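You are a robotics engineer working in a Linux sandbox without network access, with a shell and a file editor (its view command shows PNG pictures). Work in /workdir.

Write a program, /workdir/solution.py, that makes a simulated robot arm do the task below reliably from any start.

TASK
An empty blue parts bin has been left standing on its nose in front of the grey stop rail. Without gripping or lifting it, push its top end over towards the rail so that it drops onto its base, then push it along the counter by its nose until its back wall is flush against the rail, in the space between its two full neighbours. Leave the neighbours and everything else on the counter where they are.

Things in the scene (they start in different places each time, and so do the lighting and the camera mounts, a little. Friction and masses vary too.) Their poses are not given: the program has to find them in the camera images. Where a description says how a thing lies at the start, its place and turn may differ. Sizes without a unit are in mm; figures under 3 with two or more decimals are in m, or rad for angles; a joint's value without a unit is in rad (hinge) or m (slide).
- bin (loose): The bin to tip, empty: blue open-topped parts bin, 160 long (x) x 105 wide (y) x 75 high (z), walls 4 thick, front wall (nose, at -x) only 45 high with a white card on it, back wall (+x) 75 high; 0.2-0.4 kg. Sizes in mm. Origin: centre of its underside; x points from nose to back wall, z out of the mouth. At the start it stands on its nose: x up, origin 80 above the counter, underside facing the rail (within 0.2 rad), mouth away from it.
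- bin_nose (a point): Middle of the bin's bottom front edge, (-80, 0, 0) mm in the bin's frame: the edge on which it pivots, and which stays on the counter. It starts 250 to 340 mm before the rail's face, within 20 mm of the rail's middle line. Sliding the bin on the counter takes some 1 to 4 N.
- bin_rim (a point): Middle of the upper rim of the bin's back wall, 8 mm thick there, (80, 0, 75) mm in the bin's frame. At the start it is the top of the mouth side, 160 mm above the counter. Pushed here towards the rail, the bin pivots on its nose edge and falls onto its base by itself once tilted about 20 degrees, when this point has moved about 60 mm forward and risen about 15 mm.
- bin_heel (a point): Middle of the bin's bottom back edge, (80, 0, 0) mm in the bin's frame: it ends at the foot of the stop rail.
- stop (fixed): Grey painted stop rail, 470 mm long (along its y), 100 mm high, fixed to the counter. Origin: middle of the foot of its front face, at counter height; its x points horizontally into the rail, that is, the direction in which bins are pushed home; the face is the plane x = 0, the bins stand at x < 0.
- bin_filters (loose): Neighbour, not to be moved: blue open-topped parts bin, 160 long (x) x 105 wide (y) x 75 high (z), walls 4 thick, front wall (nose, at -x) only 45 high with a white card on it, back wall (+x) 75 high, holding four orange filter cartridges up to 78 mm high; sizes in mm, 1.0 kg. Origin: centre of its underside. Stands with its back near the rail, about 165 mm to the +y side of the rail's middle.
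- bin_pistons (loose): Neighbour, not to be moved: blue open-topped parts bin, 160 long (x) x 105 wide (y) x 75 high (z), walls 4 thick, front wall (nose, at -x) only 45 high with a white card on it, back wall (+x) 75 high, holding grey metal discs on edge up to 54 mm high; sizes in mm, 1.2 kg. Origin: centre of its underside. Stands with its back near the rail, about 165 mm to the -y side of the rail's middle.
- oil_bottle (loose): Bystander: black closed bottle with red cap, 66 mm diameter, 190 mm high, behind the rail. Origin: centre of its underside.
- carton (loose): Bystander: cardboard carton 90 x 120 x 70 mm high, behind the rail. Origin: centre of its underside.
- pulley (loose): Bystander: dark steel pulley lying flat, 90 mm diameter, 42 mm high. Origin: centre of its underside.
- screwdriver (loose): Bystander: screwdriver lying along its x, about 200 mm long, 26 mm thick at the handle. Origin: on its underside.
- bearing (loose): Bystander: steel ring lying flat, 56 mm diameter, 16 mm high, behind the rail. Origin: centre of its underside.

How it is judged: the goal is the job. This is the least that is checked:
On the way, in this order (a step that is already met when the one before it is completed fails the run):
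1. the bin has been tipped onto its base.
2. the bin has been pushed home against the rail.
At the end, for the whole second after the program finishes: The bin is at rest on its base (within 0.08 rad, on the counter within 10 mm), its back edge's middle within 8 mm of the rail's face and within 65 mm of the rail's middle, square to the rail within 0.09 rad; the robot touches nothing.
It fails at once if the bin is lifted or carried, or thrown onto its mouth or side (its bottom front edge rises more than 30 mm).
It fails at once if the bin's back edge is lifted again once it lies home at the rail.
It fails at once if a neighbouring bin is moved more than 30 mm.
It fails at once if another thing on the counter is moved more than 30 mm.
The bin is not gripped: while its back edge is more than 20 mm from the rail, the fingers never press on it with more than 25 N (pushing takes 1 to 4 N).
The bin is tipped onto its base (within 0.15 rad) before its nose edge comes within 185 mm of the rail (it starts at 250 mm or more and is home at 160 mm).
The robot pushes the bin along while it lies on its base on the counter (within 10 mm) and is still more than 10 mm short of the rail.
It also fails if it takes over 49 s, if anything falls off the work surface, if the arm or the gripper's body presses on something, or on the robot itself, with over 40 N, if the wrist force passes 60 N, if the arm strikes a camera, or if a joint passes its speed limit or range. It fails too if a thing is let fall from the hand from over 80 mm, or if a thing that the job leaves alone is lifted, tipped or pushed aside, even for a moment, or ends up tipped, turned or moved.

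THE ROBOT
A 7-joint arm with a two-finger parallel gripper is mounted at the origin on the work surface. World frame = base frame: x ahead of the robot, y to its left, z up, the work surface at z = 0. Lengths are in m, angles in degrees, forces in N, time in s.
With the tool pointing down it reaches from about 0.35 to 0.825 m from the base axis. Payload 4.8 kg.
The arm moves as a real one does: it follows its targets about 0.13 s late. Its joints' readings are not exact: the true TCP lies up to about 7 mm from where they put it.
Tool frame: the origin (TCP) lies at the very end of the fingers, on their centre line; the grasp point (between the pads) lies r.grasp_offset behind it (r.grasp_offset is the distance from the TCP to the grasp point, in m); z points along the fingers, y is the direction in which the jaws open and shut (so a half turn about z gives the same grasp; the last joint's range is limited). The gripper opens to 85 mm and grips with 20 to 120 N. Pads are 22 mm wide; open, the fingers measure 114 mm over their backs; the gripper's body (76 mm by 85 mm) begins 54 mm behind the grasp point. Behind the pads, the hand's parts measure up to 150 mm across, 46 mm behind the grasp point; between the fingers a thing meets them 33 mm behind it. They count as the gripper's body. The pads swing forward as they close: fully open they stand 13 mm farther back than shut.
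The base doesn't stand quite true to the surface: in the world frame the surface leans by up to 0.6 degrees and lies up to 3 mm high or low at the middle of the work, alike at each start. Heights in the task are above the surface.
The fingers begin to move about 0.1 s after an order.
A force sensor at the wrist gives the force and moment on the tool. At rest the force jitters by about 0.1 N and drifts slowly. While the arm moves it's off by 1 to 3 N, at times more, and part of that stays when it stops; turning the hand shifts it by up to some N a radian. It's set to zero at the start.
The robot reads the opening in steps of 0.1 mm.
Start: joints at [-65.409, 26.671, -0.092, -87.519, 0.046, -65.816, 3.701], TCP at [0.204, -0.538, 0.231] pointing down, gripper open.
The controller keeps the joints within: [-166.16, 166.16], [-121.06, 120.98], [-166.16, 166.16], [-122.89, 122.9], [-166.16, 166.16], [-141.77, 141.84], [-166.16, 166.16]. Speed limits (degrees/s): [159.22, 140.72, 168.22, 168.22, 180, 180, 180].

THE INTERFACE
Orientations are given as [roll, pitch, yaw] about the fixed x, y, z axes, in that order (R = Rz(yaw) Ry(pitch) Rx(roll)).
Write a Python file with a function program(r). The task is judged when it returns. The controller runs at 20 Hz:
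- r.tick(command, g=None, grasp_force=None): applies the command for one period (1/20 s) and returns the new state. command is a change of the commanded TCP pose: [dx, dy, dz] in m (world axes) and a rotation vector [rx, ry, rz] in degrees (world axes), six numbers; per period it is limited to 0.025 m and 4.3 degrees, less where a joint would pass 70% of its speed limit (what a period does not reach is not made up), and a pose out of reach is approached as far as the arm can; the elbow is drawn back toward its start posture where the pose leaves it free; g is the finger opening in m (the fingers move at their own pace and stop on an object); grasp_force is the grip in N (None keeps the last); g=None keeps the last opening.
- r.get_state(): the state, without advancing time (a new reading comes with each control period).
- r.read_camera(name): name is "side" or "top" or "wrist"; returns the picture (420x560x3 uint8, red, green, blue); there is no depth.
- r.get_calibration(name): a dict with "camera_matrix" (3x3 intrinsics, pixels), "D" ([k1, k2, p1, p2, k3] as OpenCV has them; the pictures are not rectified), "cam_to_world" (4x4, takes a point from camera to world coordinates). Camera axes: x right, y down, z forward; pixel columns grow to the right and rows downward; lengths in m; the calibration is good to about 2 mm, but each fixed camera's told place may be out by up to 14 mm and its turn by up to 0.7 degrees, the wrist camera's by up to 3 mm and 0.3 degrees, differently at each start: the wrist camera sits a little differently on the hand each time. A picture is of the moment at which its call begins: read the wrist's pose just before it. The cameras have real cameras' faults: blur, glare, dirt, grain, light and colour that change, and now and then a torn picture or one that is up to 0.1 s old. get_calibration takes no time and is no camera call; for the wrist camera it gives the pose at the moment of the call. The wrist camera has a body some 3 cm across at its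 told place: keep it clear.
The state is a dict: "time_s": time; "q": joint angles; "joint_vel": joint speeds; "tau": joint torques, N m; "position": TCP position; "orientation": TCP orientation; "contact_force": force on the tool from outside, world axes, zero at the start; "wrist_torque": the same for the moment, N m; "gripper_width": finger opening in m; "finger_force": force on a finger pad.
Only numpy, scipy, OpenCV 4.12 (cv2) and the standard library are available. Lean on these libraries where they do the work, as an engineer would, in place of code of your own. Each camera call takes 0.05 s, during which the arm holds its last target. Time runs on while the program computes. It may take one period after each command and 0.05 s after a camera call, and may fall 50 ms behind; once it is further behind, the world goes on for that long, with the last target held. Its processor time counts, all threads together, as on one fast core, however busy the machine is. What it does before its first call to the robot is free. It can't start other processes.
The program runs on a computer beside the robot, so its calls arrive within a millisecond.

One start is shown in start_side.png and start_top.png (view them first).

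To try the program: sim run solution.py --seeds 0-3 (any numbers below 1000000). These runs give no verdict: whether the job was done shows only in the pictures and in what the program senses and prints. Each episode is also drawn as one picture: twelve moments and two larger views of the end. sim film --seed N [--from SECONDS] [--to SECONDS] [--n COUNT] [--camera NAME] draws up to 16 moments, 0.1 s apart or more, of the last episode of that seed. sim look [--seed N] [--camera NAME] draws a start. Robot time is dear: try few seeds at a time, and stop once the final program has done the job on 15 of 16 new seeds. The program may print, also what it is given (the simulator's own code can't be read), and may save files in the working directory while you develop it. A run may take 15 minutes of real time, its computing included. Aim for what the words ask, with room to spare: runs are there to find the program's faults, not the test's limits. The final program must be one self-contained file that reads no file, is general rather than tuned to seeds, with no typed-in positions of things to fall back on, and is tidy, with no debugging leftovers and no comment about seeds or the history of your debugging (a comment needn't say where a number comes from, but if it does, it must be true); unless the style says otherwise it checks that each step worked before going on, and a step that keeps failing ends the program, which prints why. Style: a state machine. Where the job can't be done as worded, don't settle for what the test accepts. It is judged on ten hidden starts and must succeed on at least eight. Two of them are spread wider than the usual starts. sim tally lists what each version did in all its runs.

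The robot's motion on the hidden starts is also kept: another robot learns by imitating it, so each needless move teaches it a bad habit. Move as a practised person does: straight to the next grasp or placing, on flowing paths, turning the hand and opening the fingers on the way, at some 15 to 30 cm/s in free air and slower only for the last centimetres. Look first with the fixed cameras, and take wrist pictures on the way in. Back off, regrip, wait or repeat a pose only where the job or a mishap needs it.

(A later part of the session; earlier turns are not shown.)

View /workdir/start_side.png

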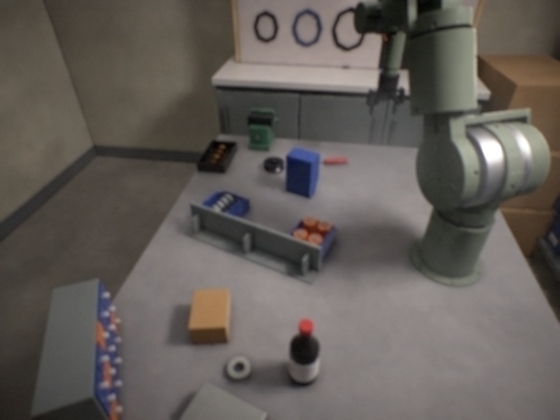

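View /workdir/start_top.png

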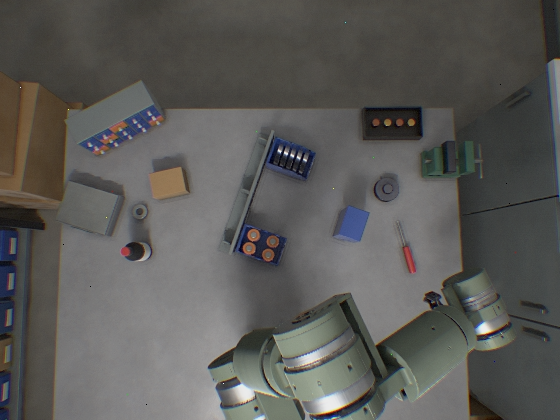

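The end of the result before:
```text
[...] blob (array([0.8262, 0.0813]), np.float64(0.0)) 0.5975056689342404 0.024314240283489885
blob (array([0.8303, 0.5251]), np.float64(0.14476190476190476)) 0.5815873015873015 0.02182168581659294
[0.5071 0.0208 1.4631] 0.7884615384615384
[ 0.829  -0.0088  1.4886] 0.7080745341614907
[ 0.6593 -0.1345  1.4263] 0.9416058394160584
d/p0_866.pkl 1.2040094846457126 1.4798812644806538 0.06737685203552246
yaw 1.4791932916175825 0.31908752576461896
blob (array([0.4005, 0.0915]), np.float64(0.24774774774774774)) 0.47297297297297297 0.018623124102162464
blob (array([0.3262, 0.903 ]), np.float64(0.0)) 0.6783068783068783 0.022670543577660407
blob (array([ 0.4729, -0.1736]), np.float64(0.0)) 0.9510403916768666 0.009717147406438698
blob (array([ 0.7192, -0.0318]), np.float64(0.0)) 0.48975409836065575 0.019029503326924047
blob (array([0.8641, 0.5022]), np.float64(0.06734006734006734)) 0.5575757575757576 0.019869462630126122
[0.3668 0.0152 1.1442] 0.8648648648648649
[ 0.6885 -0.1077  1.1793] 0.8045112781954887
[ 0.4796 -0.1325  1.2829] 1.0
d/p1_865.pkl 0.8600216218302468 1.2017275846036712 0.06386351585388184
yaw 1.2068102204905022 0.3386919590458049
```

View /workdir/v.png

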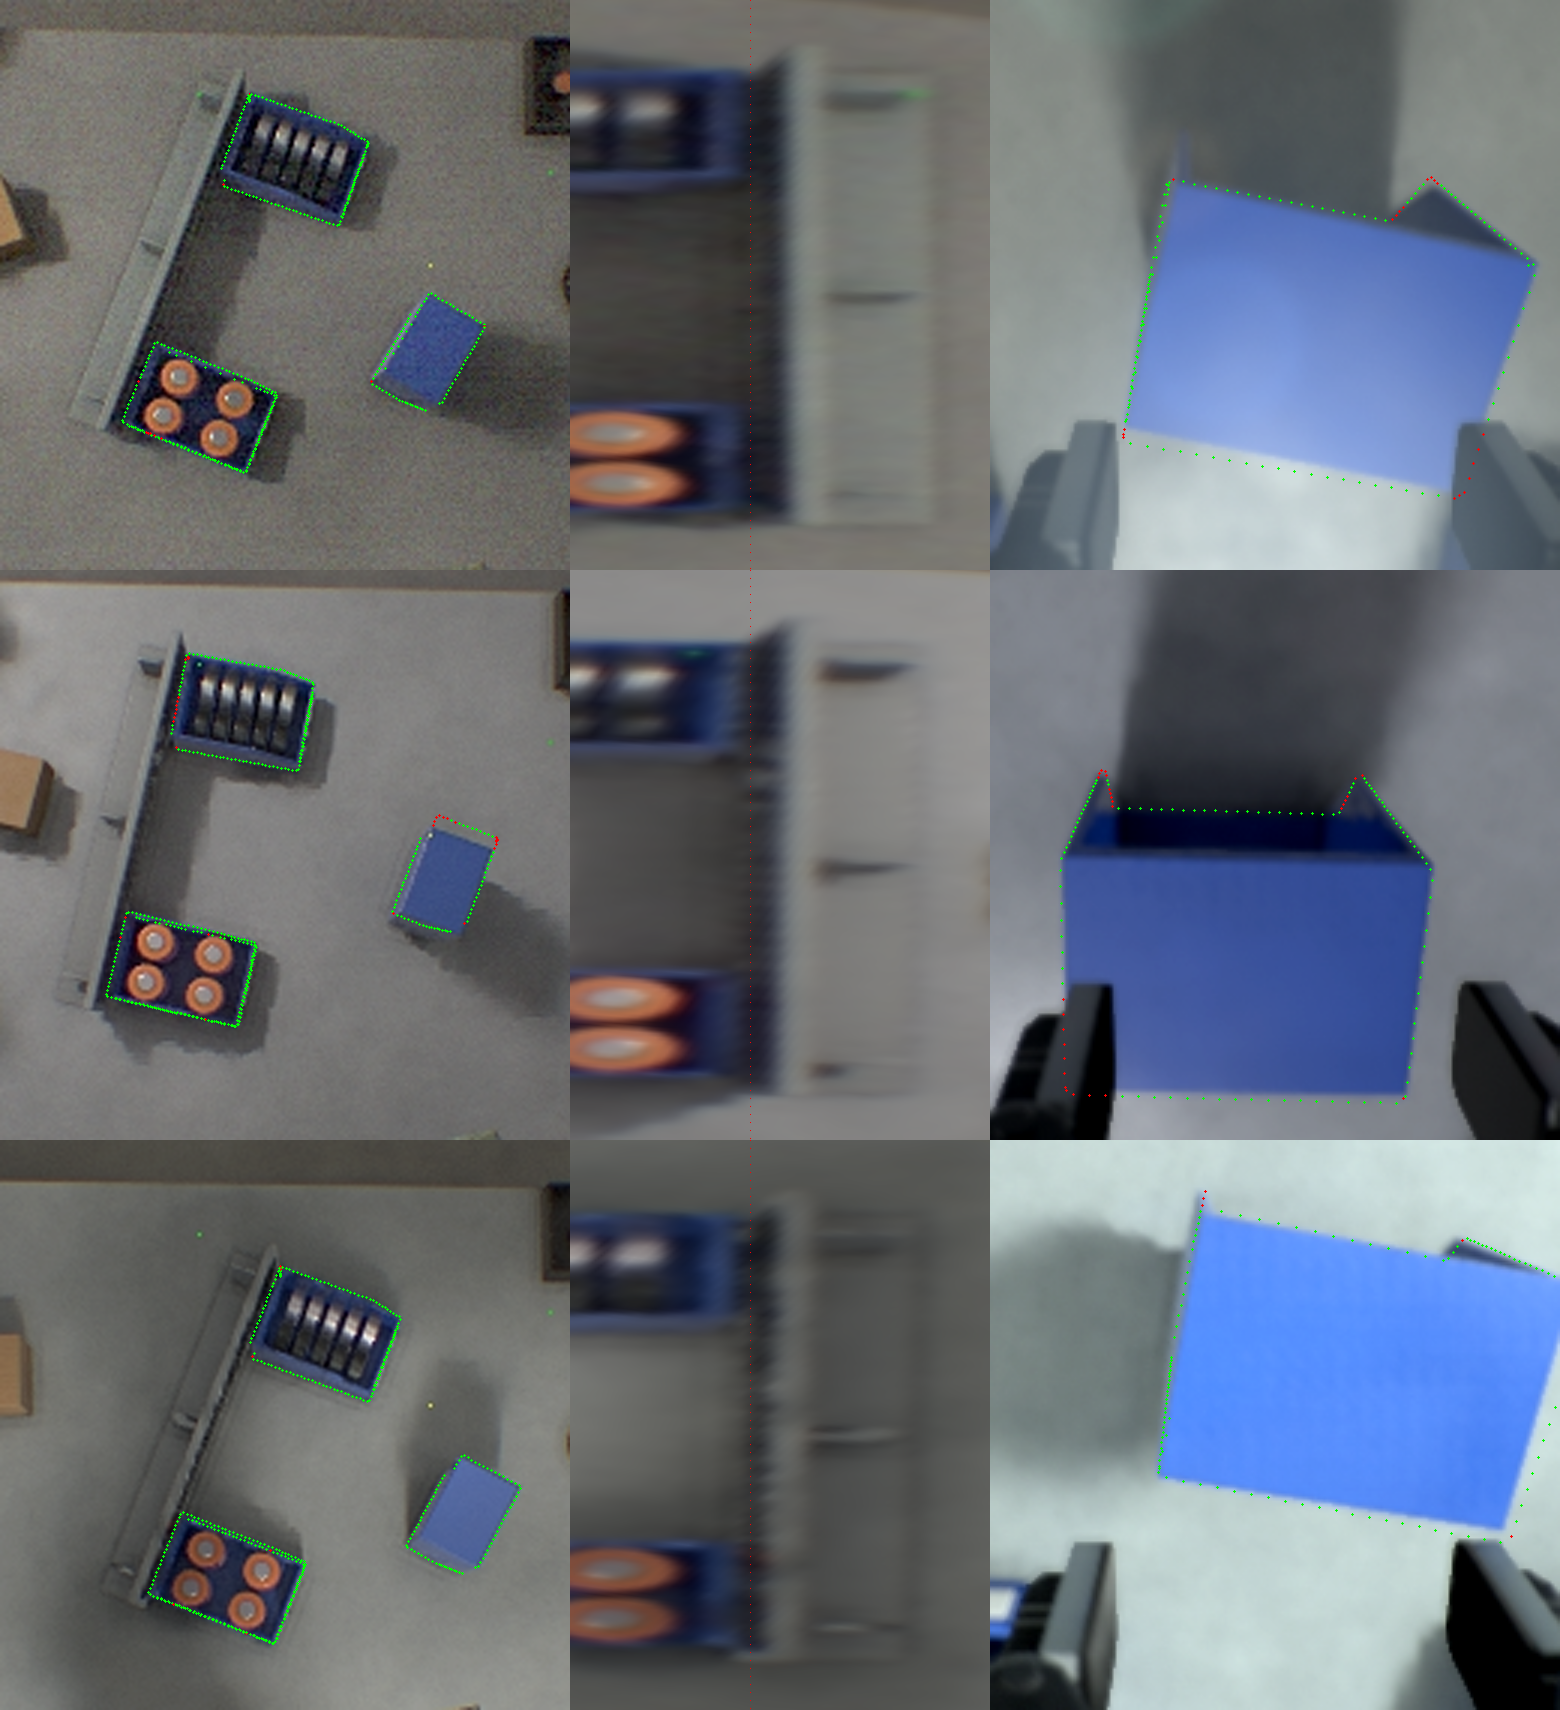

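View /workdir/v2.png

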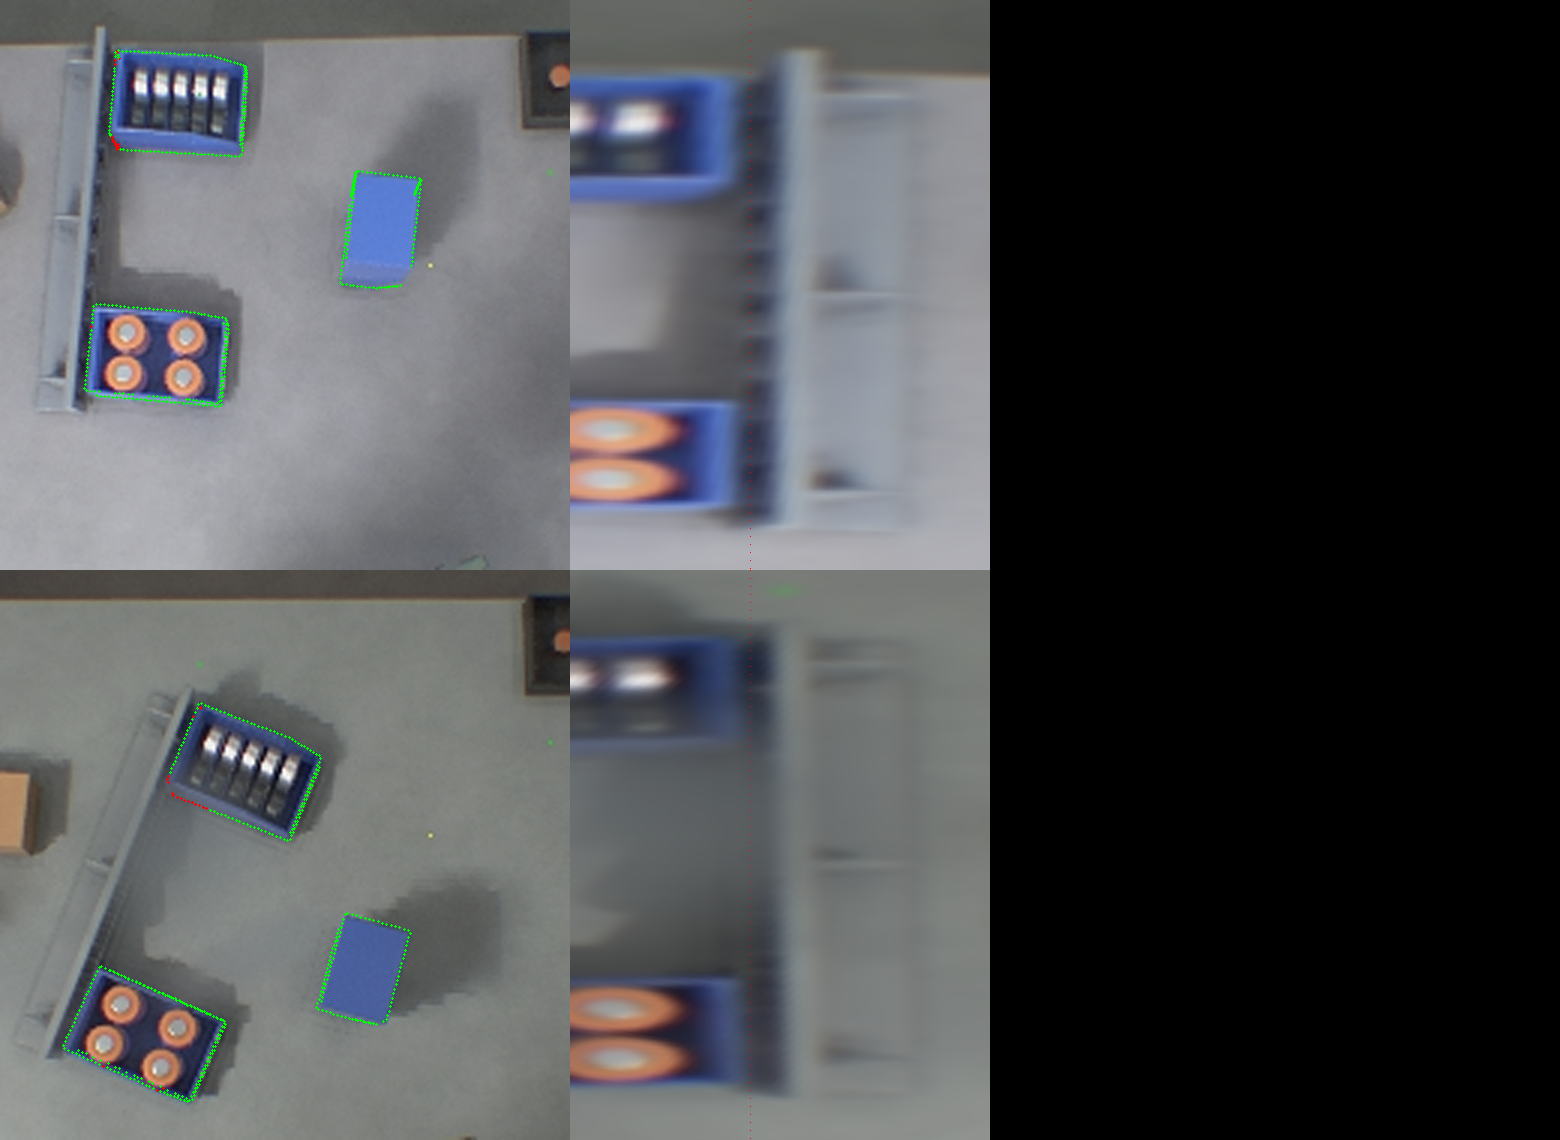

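```bash
cd /workdir; cat > solution.py <<'E'
"""Tip an upright parts bin onto its base and push it home against the stop rail.

The top camera finds the bin, its neighbours and the rail; wrist pictures taken on the
way correct that plan. The hand points down throughout and pushes with the flanks of its
two parted fingers, which keeps the bin square to it. The rail is felt by the wrist force.

A pose is (x, y, z, heading) in m and rad. A bin's pose is that of the middle of its nose
edge, the rail's that of the foot of its face midway between the neighbours. Headings
point the way of the push.
"""
import itertools

import cv2
import numpy as np
from scipy.interpolate import BSpline
from scipy.optimize import least_squares
from scipy.spatial.transform import Rotation

# The things, m.
LENGTH, WIDTH, HEIGHT = 0.160, 0.105, 0.075
NOSE_HEIGHT, CHAMFER = 0.045, 0.040
RAIL_LENGTH, RAIL_HEIGHT = 0.470, 0.100
NEIGHBOUR_SPACING = 0.330

# The hand, m.
OPENING = 0.068
PAD_AHEAD = 0.011       # from the TCP to the pads' pushing flanks
RIM_DEPTH = 0.027       # the TCP lies this far below the rim while tipping
PUSH_HEIGHT = 0.014     # the TCP's height while pushing
NOSE_GAP = 0.036        # the TCP comes down this far behind the nose
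CREEP_ZONE = 0.010      # the rail is expected within this of where it was seen
OVERTRAVEL = 0.022      # how far past that place it is felt for
TIP_ANGLE = np.radians(26)

# Speeds in m/s, acceleration in m/s^2, forces in N, times in s.
PERIOD = 0.05
FREE_SPEED, LOOK_SPEED, PUSH_SPEED, CREEP_SPEED = 0.28, 0.15, 0.10, 0.018
ACCELERATION = 0.8
SEATED_FORCE, BLOCKED_FORCE = 8.0, 14.0
FALL_TIME = 0.4
TIME_LIMIT = 42.0
MAX_TRIES = 3
GOOD_FIT = 0.5          # share of a bin's visible outline that must match the picture


class Failure(Exception):
    """The job cannot be carried on with."""


# ---------------------------------------------------------------- geometry

def ahead(heading):
    return np.array([np.cos(heading), np.sin(heading)])


def leftward(heading):
    return np.array([-np.sin(heading), np.cos(heading)])


def to_world(frame, local):
    """Points or poses given in `frame`, in world coordinates."""
    local = np.asarray(local, float)
    world = local + frame[:local.shape[-1]]
    world[..., :2] = (frame[:2] + local[..., :1] * ahead(frame[3])
                      + local[..., 1:2] * leftward(frame[3]))
    return world


def to_local(frame, pose):
    """A world pose, in the coordinates of `frame`."""
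    d = pose - frame
    return np.array([d[:2] @ ahead(frame[3]), d[:2] @ leftward(frame[3]), d[2],
                     (d[3] + np.pi) % (2 * np.pi) - np.pi])


class Shape:
    """A bin's walls and points along its edges, standing on its nose or lying on its base."""

    def __init__(self, standing):
        profile = [(0, NOSE_HEIGHT), (0, 0), (LENGTH, 0), (LENGTH, HEIGHT), (CHAMFER, HEIGHT)]
        if standing:
            profile = [(-z, x) for x, z in profile]
        a, b = (np.array([(x, y, z) for x, z in profile]) for y in (-WIDTH / 2, WIDTH / 2))
        self.walls = [a, b] + [np.array([a[i], a[i + 1], b[i + 1], b[i]]) for i in range(3)]
        edges = [(s[i - 1], s[i]) for s in (a, b) for i in range(5)] + list(zip(a[:4], b[:4]))
        points, along = [], []
        for p, q in edges:
            length = np.linalg.norm(q - p)
            count = int(length / 0.004)
            points += [p + (q - p) * (k + 0.5) / count for k in range(count)]
            along += [(q - p) / length] * count
        self.points, self.along = np.array(points), np.array(along)


STANDING, LYING = Shape(standing=True), Shape(standing=False)


# ---------------------------------------------------------------- vision

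def sample(image, pixels):
    pixels = pixels.astype(np.float32)
    return cv2.remap(image, pixels[..., 0], pixels[..., 1], cv2.INTER_LINEAR,
                     borderMode=cv2.BORDER_REPLICATE)


class View:
    """A picture, white-balanced and split into colour cues, with its camera model."""

    def __init__(self, image, calibration):
        self.K, self.D, self.T = (np.asarray(calibration[key], float)
                                  for key in ("camera_matrix", "D", "cam_to_world"))
        rgb = cv2.GaussianBlur(image.astype(np.float32), (0, 0), 0.7)
        tint = np.median(rgb[::8, ::8].reshape(-1, 3), axis=0) + 1
        self.red, green, blue = (c * k for c, k in zip(cv2.split(rgb), tint.mean() / tint))
        self.blue = np.clip((blue - np.maximum(self.red, green)) / (blue + 25), 0, 0.45)
        self.orange = (self.red - np.maximum(green, blue)) / (self.red + 25)
        self.hidden = np.zeros(self.blue.shape, np.uint8)

    def project(self, points):
        local = (np.reshape(points, (-1, 3)) - self.T[:3, 3]) @ self.T[:3, :3]
        pixels = cv2.projectPoints(local, np.zeros(3), np.zeros(3), self.K, self.D)[0]
        return pixels.reshape(np.shape(points)[:-1] + (2,))

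    def on_plane(self, pixels, height):
        xy = cv2.undistortPoints(pixels.astype(float), self.K, self.D)[:, 0]
        rays = np.c_[xy, np.ones(len(xy))] @ self.T[:3, :3].T
        return (self.T[:3, 3] + rays * (height - self.T[2, 3]) / rays[:, 2:])[:, :2]

    def paint(self, mask, corners):
        hull = cv2.convexHull(np.round(self.project(corners) * 16).astype(np.int32))
        cv2.fillConvexPoly(mask, hull, 255, shift=4)

    def hide_hand(self, state):
        """Mark the part of a wrist picture that the fingers and the palm cover."""
        turn = Rotation.from_euler("xyz", state["orientation"], degrees=True)
        half = state["gripper_width"] / 2
        pad = [(-0.013, 0.013), (half - 0.003, half + 0.016), (-0.050, -0.004)]
        links = [(-0.020, 0.020), (half - 0.012, 0.075), (-0.095, -0.045)]
        palm = [(-0.020, 0.039), (0.0, 0.045), (-0.095, -0.090)]
        for box, side in itertools.product((pad, links, palm), (1, -1)):
            corners = np.array(list(itertools.product(*box))) * [1, side, 1]
            self.paint(self.hidden, state["position"] + turn.apply(corners))


def outline(view, shape, pose):
    """The model points on a bin's visible outline, their pixels and outward normals."""
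    body = np.zeros_like(view.hidden)
    for wall in shape.walls:
        view.paint(body, to_world(pose, wall))
    pixels = view.project(to_world(pose, shape.points))
    tangents = view.project(to_world(pose, shape.points + 0.001 * shape.along)) - pixels
    size = np.linalg.norm(tangents, axis=1) + 1e-9
    normals = tangents[:, ::-1] * [1, -1] / size[:, None]
    flanks = pixels[:, None] + normals[:, None] * [[-1.5], [1.5]]
    inside = sample(body, flanks) > 127
    normals[inside[:, 1]] *= -1
    keep = (inside[:, 0] != inside[:, 1]) & (size > 0.4 * np.median(size))
    keep &= ~sample(view.hidden, flanks).any(axis=1)
    keep &= np.all((pixels > 3) & (pixels < np.array(body.shape[::-1]) - 4), axis=1)
    return shape.points[keep], pixels[keep], normals[keep]


def fit_bin(view, shape, guess, reaches, height_spread):
    """Draw a bin's outline onto the edge of the blue, searching `reaches` pixels in turn.

    Returns the pose and the share of the visible outline that then lies on such an edge.
    """
    pose = guess
    spread = np.array([0.03, 0.03, height_spread, 0.1])
    for reach in reaches:
        points, pixels, normals = outline(view, shape, pose)
        if len(points) < 25:
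            return guess, 0.0
        steps = np.arange(-reach - 2, reach + 2.1, 0.5)
        blue = sample(view.blue, pixels[:, None] + normals[:, None] * steps[:, None])
        drop = blue[:, :-8] - blue[:, 8:]
        best = (drop + blue[:, 2:-6] - blue[:, 6:-2]).argmax(axis=1)
        rows = np.arange(len(best))
        edges = pixels + normals * steps[best + 4, None]
        found = (drop[rows, best] > 0.1) & (blue[rows, best + 8] < 0.22)
        found &= sample(view.hidden, (edges + 2 * normals)[:, None])[:, 0] == 0
        if found.sum() < 20:
            return guess, 0.0
        points, edges, normals = points[found], edges[found], normals[found]

        def misses(p):
            return np.sum((view.project(to_world(p, points)) - edges) * normals, axis=1)

        pose = least_squares(lambda p: np.r_[misses(p), (p - guess) / spread], pose,
                             loss="soft_l1", f_scale=max(0.5, reach / 10),
                             x_scale=spread, max_nfev=6).x
    return pose, np.sum(np.abs(misses(pose)) < 2) / len(found)


def find_blobs(view):
    """Bin-sized blue patches as (place, whether orange things lie in it); fills them in."""
    blue, orange = view.blue > 0.17, view.orange > 0.2
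    mask = cv2.morphologyEx((blue | orange).astype(np.uint8), cv2.MORPH_CLOSE, np.ones((3, 3)))
    blobs = []
    for contour in cv2.findContours(mask, cv2.RETR_EXTERNAL, cv2.CHAIN_APPROX_SIMPLE)[0]:
        hull = cv2.convexHull(contour)
        if cv2.contourArea(hull) < 200:
            continue
        m = cv2.moments(view.on_plane(hull, 0.06).astype(np.float32))
        inside = cv2.fillConvexPoly(np.zeros_like(mask), hull, 1)
        if 0.006 < m["m00"] < 0.035 and blue[inside > 0].mean() > 0.15:
            blobs.append((np.array([m["m10"], m["m01"]]) / m["m00"],
                          orange[inside > 0].mean() > 0.1))
            core = cv2.erode(inside, np.ones((5, 5))) > 0
            view.blue[core] = np.maximum(view.blue[core], 0.3)
    return blobs


def frame_between(left, right):
    """The pose midway between two places, heading square to the line that joins them."""
    return np.r_[(left + right) / 2, 0.0, np.arctan2(right[0] - left[0], left[1] - right[1])]


def fit_rail(view, backs):
    """The rail's pose, from the step up to its lit top just behind the neighbours' backs."""
    offsets = np.arange(-0.006, 0.034, 0.001)
    x, y = np.meshgrid(offsets, np.linspace(-0.47, 0.47, 80) * RAIL_LENGTH)
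    strip = np.dstack([x, y, np.full_like(x, RAIL_HEIGHT)])
    frames = [backs + [0, 0, 0, turn] for turn in np.arange(-0.06, 0.061, 0.005)]
    light = np.array([sample(view.red, view.project(to_world(f, strip))).mean(axis=0)
                      for f in frames])
    rise = light[:, 6:] - light[:, :-6]
    i, j = np.unravel_index(rise.argmax(), rise.shape)
    if rise[i, j] < 0.05 * light[i].mean():
        return None
    return to_world(frames[i], [offsets[j + 3], 0, 0, 0])


def find_scene(view):
    """The poses of the upright bin and of the rail in a top picture, or None."""
    layouts = []
    for (left, orange), (right, _), (upright, _) in itertools.permutations(find_blobs(view), 3):
        row = frame_between(left, right)
        x, y = to_local(row, np.r_[upright, 0, 0])[:2]
        oddness = np.linalg.norm([(np.linalg.norm(left - right) - NEIGHBOUR_SPACING) / 0.02,
                                  (x + 0.25) / 0.05, y / 0.03])
        if orange and oddness < 4:
            layouts.append((oddness, row[3], left, right, upright))
    if not layouts:
        return None
    _, heading, left, right, upright = min(layouts, key=lambda layout: layout[0])

    poses = []
    for shape, centre, to_nose in ((LYING, left, -LENGTH / 2), (LYING, right, -LENGTH / 2),
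                                   (STANDING, upright, HEIGHT / 2)):
        guess = np.r_[centre + to_nose * ahead(heading), 0.0, heading]
        pose, match = fit_bin(view, shape, guess, (8, 6, 4, 3), height_spread=1e-4)
        if match < GOOD_FIT:
            return None
        poses.append(pose)
    backs = frame_between(*(to_world(pose, [LENGTH, 0]) for pose in poses[:2]))
    rail = fit_rail(view, backs)
    return None if rail is None else (poses[2], rail)


# ---------------------------------------------------------------- motion

class Path:
    """A timed spline along control points (x, y, z, heading, top speed)."""

    def __init__(self, controls, start_speed, end_speed):
        controls = np.array(controls, float)
        degree = min(3, len(controls) - 1)
        knots = np.r_[[0] * degree, np.linspace(0, 1, len(controls) - degree + 1), [1] * degree]
        curve = BSpline(knots, controls, degree)(np.linspace(0, 1, 200))
        self.poses, speeds = curve[:, :4], curve[:, 4]
        steps = np.diff(self.poses * [1, 1, 1, 0.1], axis=0)
        lengths = np.linalg.norm(steps, axis=1) + 1e-9
        bend = np.linalg.norm(np.diff(steps / lengths[:, None], axis=0), axis=1) / lengths[1:]
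        speeds[1:-1] = np.minimum(speeds[1:-1], np.sqrt(ACCELERATION / (bend + 1e-6)))
        speeds[0], speeds[-1] = start_speed, end_speed
        for i in range(len(lengths)):
            speeds[i + 1] = min(speeds[i + 1], np.sqrt(speeds[i]**2 + 2 * ACCELERATION * lengths[i]))
        for i in reversed(range(len(lengths))):
            speeds[i] = min(speeds[i], np.sqrt(speeds[i + 1]**2 + 2 * ACCELERATION * lengths[i]))
        self.times = np.r_[0, np.cumsum(2 * lengths / (speeds[:-1] + speeds[1:]))]
        self.duration = self.times[-1]

    def at(self, time):
        return np.array([np.interp(time, self.times, column) for column in self.poses.T])


class Arm:
    """The downward hand, led along paths that are laid out in a frame which may shift."""

    def __init__(self, r):
        self.r = r
        self.state = r.get_state()
        self.target = self.pose
        self.speed = 0.0
        self.set_frame(self.target)

    @property
    def time(self):
        return self.r.get_state()["time_s"]

    @property
    def pose(self):
        """The measured pose; the hand heads away from its camera, which thus looks ahead."""
        return np.r_[self.state["position"], np.radians(self.state["orientation"][2] % 360 - 180)]

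    @property
    def force(self):
        return np.asarray(self.state["contact_force"])

    def set_frame(self, frame):
        self.frame, self.midway, self.goal_frame = frame, frame, frame

    def go(self, pose):
        step = to_local(np.r_[self.target[:3], 0.0], pose - [0, 0, 0, self.target[3]])
        step /= max(1, np.linalg.norm(step[:3]) / 0.024, abs(step[3]) / np.radians(4))
        self.state = self.r.tick([*step[:3], 0, 0, np.degrees(step[3])], g=OPENING)
        self.target = self.target + step

    def hold(self, duration):
        self.speed = 0.0
        for _ in range(round(duration / PERIOD)):
            self.go(self.target)

    def halt(self):
        """Stop where the hand is, giving up the lead that its target has."""
        self.speed = 0.0
        self.go(self.pose)

    def follow(self, controls, end_speed=0.0):
        """Move on along the control points, yielding after each period.

        The frame glides towards `goal_frame`, and time spent on pictures is made up.
        """
        start = [*to_local(self.frame, self.target), max(self.speed, controls[0][4])]
        path = Path([start, *controls], self.speed, end_speed)
        clock, then = 0.0, self.time - PERIOD
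        while clock < path.duration:
            elapsed, then = min(self.time - then, 2 * PERIOD), self.time
            clock += elapsed
            if end_speed and clock > path.duration:
                break
            share = 1 - np.exp(-elapsed / 0.09)
            self.midway = self.midway + share * (self.goal_frame - self.midway)
            self.frame = self.frame + share * (self.midway - self.frame)
            self.go(to_world(self.frame, path.at(clock)))
            yield
        self.speed = end_speed


def steer(start):
    """The nose's poses on a push from `start` to home, both in the rail's frame.

    The bin is turned square and drawn towards the middle, but no harder than two fingers
    can do it while both stay on the nose.
    """
    run = max(-LENGTH - CREEP_ZONE - start[0], 0.02)
    turning = -start[3] / run * 0.008       # the off-centre push that the turn takes, m
    budget = 0.026
    centre = start[1] + LENGTH / 2 * np.sin(start[3])
    slip = -(centre + run * start[3] / 2) / run
    slip = np.clip(slip, min(0, (-budget - turning) / (LENGTH / 2)),
                   max(0, (budget - turning) / (LENGTH / 2)))
    slip = np.clip(slip, -0.25, 0.25)
    s = np.linspace(0, 1, 9)
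    heading = start[3] * (1 - s)
    y = centre + run * (slip * s + start[3] * (s - s * s / 2)) - LENGTH / 2 * np.sin(heading)
    x = start[0] + s * max(-LENGTH - CREEP_ZONE - start[0], 0.0)
    return np.c_[x, y, np.zeros_like(s), heading]


# ---------------------------------------------------------------- the job

class Job:
    """The state machine: each state is a method that returns the next, or None when done."""

    def __init__(self, r):
        self.r = r
        self.arm = Arm(r)
        self.bin = self.rail = None
        self.rail_corrected = False
        self.sightings = []
        self.last_look = -np.inf
        self.setbacks = {}

    def run(self):
        state = self.survey
        while state is not None:
            if self.arm.time > TIME_LIMIT:
                raise Failure("out of time")
            state = state()

    def report(self, text):
        print(f"{self.arm.time:5.2f} s  {text}")

    def report_bin(self, text):
        x, y, _, heading = to_local(self.rail, self.bin)
        self.report(f"{text}: nose {-1000 * x:.0f} mm from the rail, {1000 * y:+.0f} mm from "
                    f"the middle, {heading:+.3f} rad off square")

    def retry(self, state, reason):
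        self.setbacks[reason] = self.setbacks.get(reason, 0) + 1
        if self.setbacks[reason] >= MAX_TRIES:
            raise Failure(f"{reason}, {MAX_TRIES} times")
        self.report(reason)
        return state

    def wrist_view(self):
        state, calibration = self.r.get_state(), self.r.get_calibration("wrist")
        view = View(self.r.read_camera("wrist"), calibration)
        view.hide_hand(state)
        self.last_look = state["time_s"]
        return view

    def glance(self, shape):
        """Take a wrist picture if one is due, and update the bin's pose from it."""
        if self.arm.time - self.last_look < 2.5 * PERIOD:
            return
        pose, match = fit_bin(self.wrist_view(), shape, self.bin, (32, 14, 6, 3), 0.004)
        if match >= GOOD_FIT:
            self.sightings.append(pose)
            self.bin = self.arm.goal_frame = np.median(self.sightings, axis=0)

    def confirmed(self, shape):
        """Whether two sightings agree on the bin's pose; stops for more pictures if not."""
        for _ in range(12):
            near = [np.all(np.abs(s - self.bin) < [0.005, 0.004, 0.01, 0.04]) for s in self.sightings]
            if sum(near) >= 2:
                return True
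            self.arm.hold(PERIOD)
            self.glance(shape)
        return False

    def survey(self):
        """Find the bin and the rail with the top camera."""
        image = np.median([self.r.read_camera("top") for _ in range(3)], axis=0)
        scene = find_scene(View(image, self.r.get_calibration("top")))
        if scene is None:
            return self.retry(self.survey, "the top camera does not show the bins and the rail")
        self.bin, self.rail = scene
        self.report_bin("standing")
        return self.approach

    def approach(self):
        """Swing in behind the rim, correcting the bin's pose with the wrist camera."""
        arm, expected = self.arm, self.bin
        arm.set_frame(self.bin)
        self.sightings = []
        x, y, z, _ = to_local(self.bin, arm.target)
        controls = [(-0.140, 0, 0.235, 0, LOOK_SPEED), (-0.126, 0, 0.200, 0, LOOK_SPEED),
                    (-0.124, 0, 0.165, 0, PUSH_SPEED)]
        if x < -0.22:
            controls.insert(0, ((x - 0.30) / 3, y / 4, max(z, 0.235), 0, FREE_SPEED))
        for _ in arm.follow(controls, end_speed=PUSH_SPEED):
            if np.hypot(*to_local(self.bin, arm.pose)[:2]) < 0.19:
                self.glance(STANDING)
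        if not self.confirmed(STANDING):
            return self.retry(self.look_again, "the wrist camera does not show the bin standing")
        if not self.rail_corrected:
            self.rail = self.rail + np.r_[(self.bin - expected)[:3], 0.0]
            self.rail_corrected = True
        return self.tip

    def tip(self):
        """Push the rim along its arc about the nose edge, until past the point of balance."""
        tilt = np.linspace(0, TIP_ANGLE, 5)
        x = LENGTH * np.sin(tilt) - HEIGHT * np.cos(tilt) - PAD_AHEAD
        z = LENGTH * np.cos(tilt) + HEIGHT * np.sin(tilt) - RIM_DEPTH
        controls = [(-0.122, 0, z[0] + 0.005, 0, PUSH_SPEED), (-0.105, 0, z[0] - 0.002, 0, PUSH_SPEED)]
        controls += [(xi, 0, zi, 0, PUSH_SPEED) for xi, zi in zip(x, z)]
        if not self.move_guarded(controls):
            return self.retry(self.look_again, "the hand met resistance while tipping")
        return self.find_nose

    def find_nose(self):
        """Start down behind the nose, checking that the bin has dropped onto its base."""
        arm = self.arm
        self.sightings = []
        landed = arm.time + FALL_TIME
        controls = [(-0.7 * NOSE_GAP, 0, 0.145, 0, PUSH_SPEED), (-NOSE_GAP, 0, 0.120, 0, PUSH_SPEED),
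                    (-NOSE_GAP, 0, 0.070, 0, PUSH_SPEED)]
        for _ in arm.follow(controls, end_speed=PUSH_SPEED):
            if arm.time > landed:
                self.glance(LYING)
        if not self.confirmed(LYING):
            return self.retry(self.look_again, "the bin is not seen lying on its base")
        self.report_bin("tipped")
        return self.lower

    def lower(self):
        """Come down and round towards the nose."""
        controls = [(-NOSE_GAP, 0, 0.040, 0, LOOK_SPEED), (-NOSE_GAP, 0, PUSH_HEIGHT, 0, PUSH_SPEED),
                    (-PAD_AHEAD - 0.008, 0, PUSH_HEIGHT, 0, PUSH_SPEED)]
        if not self.move_guarded(controls, end_speed=0.7 * PUSH_SPEED):
            return self.retry(self.look_again, "the hand met resistance behind the nose")
        return self.push

    def push(self):
        """Steer the bin between its neighbours and press it gently against the rail."""
        arm = self.arm
        self.rail[2] = self.bin[2]
        arm.set_frame(self.rail)
        noses = steer(to_local(self.rail, self.bin))
        hands = [to_world(nose, [-PAD_AHEAD, 0, PUSH_HEIGHT, 0]) for nose in noses]
        if not self.move_guarded([(*hand, PUSH_SPEED) for hand in hands], end_speed=CREEP_SPEED):
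            self.note_nose_at_hand()
            return self.retry(self.look_again, "the bin was held up short of the rail")
        last = hands[-1] + [CREEP_ZONE + OVERTRAVEL, 0, 0, 0]
        for _ in arm.follow([(*last, CREEP_SPEED)]):
            pressure = -arm.force[:2] @ ahead(self.rail[3])
            if pressure > SEATED_FORCE:
                self.note_nose_at_hand()
                self.report_bin(f"rail felt with {pressure:.0f} N")
                return self.withdraw
        self.note_nose_at_hand()
        return self.retry(self.look_again, "the rail was not felt")

    def withdraw(self):
        """Draw the fingers off the nose and up, checking that the bin stays home and square."""
        arm, felt = self.arm, self.bin
        arm.halt()
        self.sightings = []
        arm.set_frame(felt)
        controls = [(-0.030, 0, PUSH_HEIGHT, 0, LOOK_SPEED), (-0.040, 0, 0.040, 0, LOOK_SPEED),
                    (-0.040, 0, 0.110, 0, LOOK_SPEED)]
        for _ in arm.follow(controls):
            if arm.pose[2] - felt[2] > 0.04:
                self.glance(LYING)
                arm.goal_frame = felt
        if not self.confirmed(LYING):
            return self.retry(self.look_again, "the bin is not seen at the rail")
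        self.report_bin("seen")
        _, y, _, heading = to_local(self.rail, self.bin)
        if abs(y) > 0.06:
            raise Failure("the bin is at the rail, but not in the space between its neighbours")
        if to_local(felt, self.bin)[0] < -0.006 or abs(heading) > 0.05:
            return self.retry(self.lower, "the bin is not flush with the rail")
        self.report("the bin is home")
        return None

    def look_again(self):
        """After a mishap: back away and up, and see whether the bin stands or lies."""
        arm = self.arm
        arm.halt()
        arm.set_frame(self.bin)
        x, y, z, heading = to_local(self.bin, arm.target)
        for _ in arm.follow([(x - 0.03, y, z + 0.01, heading, LOOK_SPEED),
                             (x - 0.03, y, 0.25, 0, LOOK_SPEED), (-0.09, 0, 0.25, 0, LOOK_SPEED)]):
            pass
        arm.hold(0.2)
        view = self.wrist_view()
        fits = [(*fit_bin(view, shape, to_world(self.bin, [shift, 0, 0, 0]), (40, 20, 10, 5, 3), 0.002),
                 shape) for shape in (STANDING, LYING) for shift in (-0.04, 0.0, 0.04, 0.08)]
        pose, match, shape = max(fits, key=lambda fit: fit[1])
        if match < GOOD_FIT:
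            return self.retry(self.look_again, "the bin is seen neither standing nor lying")
        self.bin = pose
        arm.set_frame(pose)
        return self.approach if shape is STANDING else self.find_nose

    def move_guarded(self, controls, end_speed=0.0):
        """Follow a path; False as soon as the hand meets more than a bin's resistance."""
        return all(np.linalg.norm(self.arm.force) < BLOCKED_FORCE
                   for _ in self.arm.follow(controls, end_speed))

    def note_nose_at_hand(self):
        nose = to_world(self.arm.pose, [PAD_AHEAD, 0, 0, 0])
        self.bin = np.array([nose[0], nose[1], self.bin[2], nose[3]])


def program(r):
    cv2.setNumThreads(1)
    job = Job(r)
    try:
        job.run()
    except Failure as failure:
        job.arm.halt()
        print(f"Giving up: {failure}")
E
cat > shim.py <<'E'

import pickle as _pk, os as _os, time as _t
_LOG={'ticks':[],'pics':[],'fits':[]}
class _R:
    def __init__(s,r): s.r=r
    def __getattr__(s,n): return getattr(s.r,n)
    def tick(s,c,**k):
        st=s.r.tick(c,**k); _LOG['ticks'].append((c,st)); return st
    def read_camera(s,n):
        st=s.r.get_state(); c=s.r.get_calibration(n); im=s.r.read_camera(n); _LOG['pics'].append((n,st,c,im)); return im
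_fb=fit_bin
def fit_bin(view,shape,guess,*a,**k):
    t=_t.process_time(); p,m=_fb(view,shape,guess,*a,**k); _LOG['fits'].append((len(_LOG['pics'])-1,shape is STANDING,guess,p,m,_t.process_time()-t)); return p,m
_prog=program
def program(r):
    try: _prog(_R(r))
    finally:
        f='d/r_%d.pkl'%_os.getpid(); print(f); _pk.dump(_LOG,open(f,'wb'))
E
cat > t2.py <<'E'
import pickle,glob,time
from solution import *
np.set_printoptions(precision=4,suppress=True,linewidth=200)
ims=[]
for f in sorted(glob.glob('d/q*'))+sorted(glob.glob('d/p*')):
    o=pickle.load(open(f,'rb')); t0=time.time()
    v=View(np.median(o['top'][1],0),o['top'][0]); sc=find_scene(v); print(f,sc,time.time()-t0, to_local(sc[1],sc[0]))
    for st,c,im in o.get('w',[]):
        t0=time.time();w=View(im,c); w.hide_hand(st); p,m=fit_bin(w,STANDING,sc[0],(32,14,6,3),.004); print('   ',p-sc[0],m,time.time()-t0)
        im=im.copy(); cv2.drawContours(im,cv2.findContours(w.hidden,1,1)[0],-1,(255,255,0),1)
        for q in outline(w,STANDING,p)[1]: cv2.circle(im,tuple(np.round(q).astype(int)),0,(0,255,0),-1)
        ims.append(im)
cv2.imwrite('v.png',np.vstack([np.hstack(ims[0::2]),np.hstack(ims[1::2])])[...,::-1])
E
python3 t2.py
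```

View /workdir/v.png

```text
d/q_2177.pkl (array([ 0.5502, -0.217 , -0.    ,  1.0337]), array([0.6574, 0.0535, 0.    , 1.225 ])) 0.1549701690673828 [-0.2907  0.0092 -0.     -0.1913]
    [-0.0061  0.0073 -0.0053  0.0161] 0.9096385542168675 0.030635356903076172
    [-0.0063  0.0079 -0.0063  0.0166] 0.9375 0.026816368103027344
d/q_2179.pkl (array([ 0.5677, -0.2131, -0.    ,  1.2395]), array([0.6259, 0.1171, 0.    , 1.3794])) 0.13846302032470703 [-0.3353 -0.0057 -0.     -0.1399]
    [-0.0012  0.0186 -0.0041  0.014 ] 0.8843537414965986 0.025402069091796875
    [-0.0014  0.0185 -0.004   0.0187] 0.9037037037037037 0.025089502334594727
d/q_2180.pkl (array([ 0.51  , -0.2307, -0.    ,  1.0855]), array([0.6032, 0.0359, 0.    , 1.2183])) 0.12645554542541504 [-0.2825 -0.0045 -0.     -0.1328]
    [ 0.0149 -0.0057 -0.0083 -0.001 ] 0.9727891156462585 0.020058631896972656
    [ 0.0148 -0.0056 -0.0085 -0.0039] 0.9645390070921985 0.018646717071533203
d/p0_866.pkl (array([ 0.6589, -0.1348,  0.    ,  1.4391]), array([0.6844, 0.1752, 0.    , 1.4882])) 0.10093283653259277 [-0.311  -0.0002  0.     -0.0491]
d/p1_865.pkl (array([ 0.4797, -0.1327, -0.    ,  1.2802]), array([0.5953, 0.1089, 0.    , 1.1981])) 0.10529756546020508 [-0.267   0.0197 -0.      0.0821]
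```

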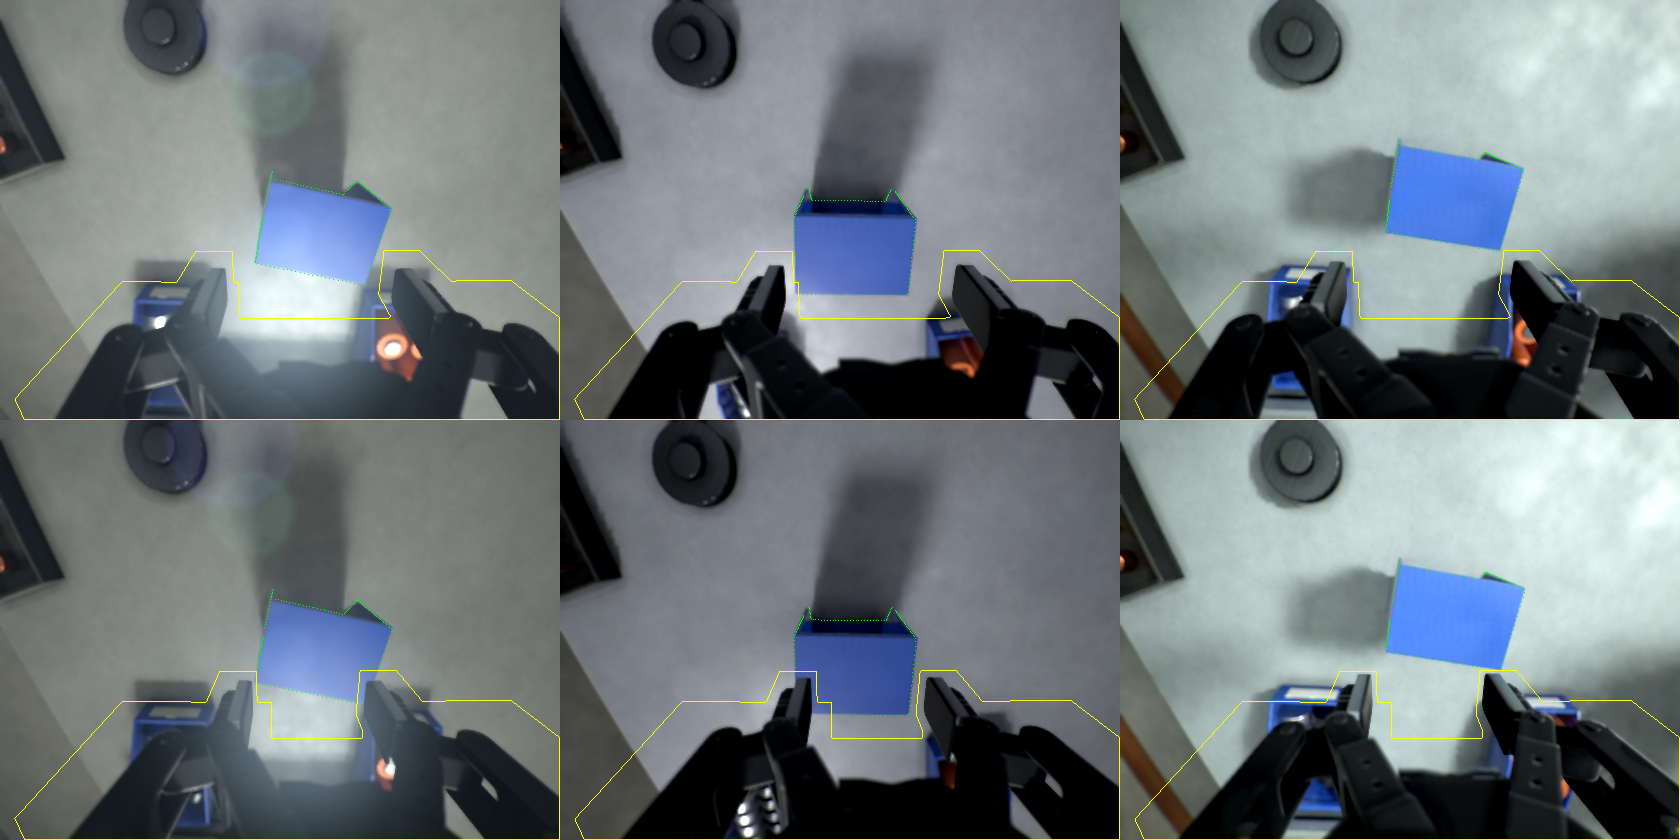

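```bash
cd /workdir; python3 - <<'E'
s=open('solution.py').read()
s=s.replace("(half - 0.003, half + 0.016), (-0.050, -0.004)]","(half - 0.002, half + 0.015), (-0.055, -0.006)]")
s=s.replace("links = [(-0.020, 0.020), (half - 0.012, 0.075), (-0.095, -0.045)]","links = [(-0.018, 0.018), (half - 0.006, 0.075), (-0.095, -0.052)]")
s=s.replace("(-0.020, 0.039), (0.0, 0.045)","(-0.018, 0.030), (0.0, 0.045)")
open('solution.py','w').write(s)
E
cat > an.py <<'E'
import pickle,sys
from solution import *
np.set_printoptions(precision=4,suppress=True,linewidth=200)
L=pickle.load(open(sys.argv[1],'rb')); ims=[]
for i,stg,g,p,m,t in L['fits']:
    n,st,c,im=L['pics'][i]; print(i,n,'%.2f'%st['time_s'],'S' if stg else 'L',p,'%.2f %.3f'%(m,t),st['position'])
    if n=='wrist':
        w=View(im,c); w.hide_hand(st); im=im.copy(); cv2.drawContours(im,cv2.findContours(w.hidden,1,1)[0],-1,(255,255,0),1)
        for q in outline(w,STANDING if stg else LYING,p)[1]: cv2.circle(im,tuple(np.round(q).astype(int)),1,(0,255,0),-1)
        im=im[100:,130:450].copy(); cv2.putText(im,'%d %.2f'%(i,m),(5,20),0,.7,(255,0,0),2); ims.append(im)
while len(ims)%5: ims.append(ims[0]*0)
cv2.imwrite('v.png',np.vstack([np.hstack(ims[k:k+5]) for k in range(0,len(ims),5)])[...,::-1])
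if len(sys.argv)>2:
    prev=None
    for c,st in L['ticks']:
        v=0 if prev is None else np.linalg.norm(st['position']-prev['position'])/(st['time_s']-prev['time_s']); prev=st
        print('%.2f'%st['time_s'],np.round(np.array(c[:3])*1000,1),'%.1f'%c[5],st['position'],'v %.3f'%v,np.round(st['contact_force'],1))
E
cat solution.py shim.py > dev.py; sim run dev.py --seeds 2
```

```text
seed 2: ran (13.95 s, 0.2 s of it while the program computed)
  peaks (forces smoothed over 0.04 s; joint_speed as a share of its limit): {'wrist_N': 26.57, 'joint_speed': 0.43}
  printed:
     0.28 s  standing: nose 291 mm from the rail, +9 mm from the middle, -0.191 rad off square
     4.92 s  tipped: nose 255 mm from the rail, +9 mm from the middle, -0.174 rad off square
     5.38 s  the hand met resistance behind the nose
     9.25 s  tipped: nose 270 mm from the rail, +4 mm from the middle, -0.216 rad off square
    11.40 s  rail felt with 15 N: nose 164 mm from the rail, -14 mm from the middle, +0.002 rad off square
    12.65 s  seen: nose 124 mm from the rail, -4 mm from the middle, +0.007 rad off square
    12.65 s  the bin is home
    d/r_5694.pkl
seed 2 drawn, picture: /workdir/pics/film_6_2.png
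1 run
```

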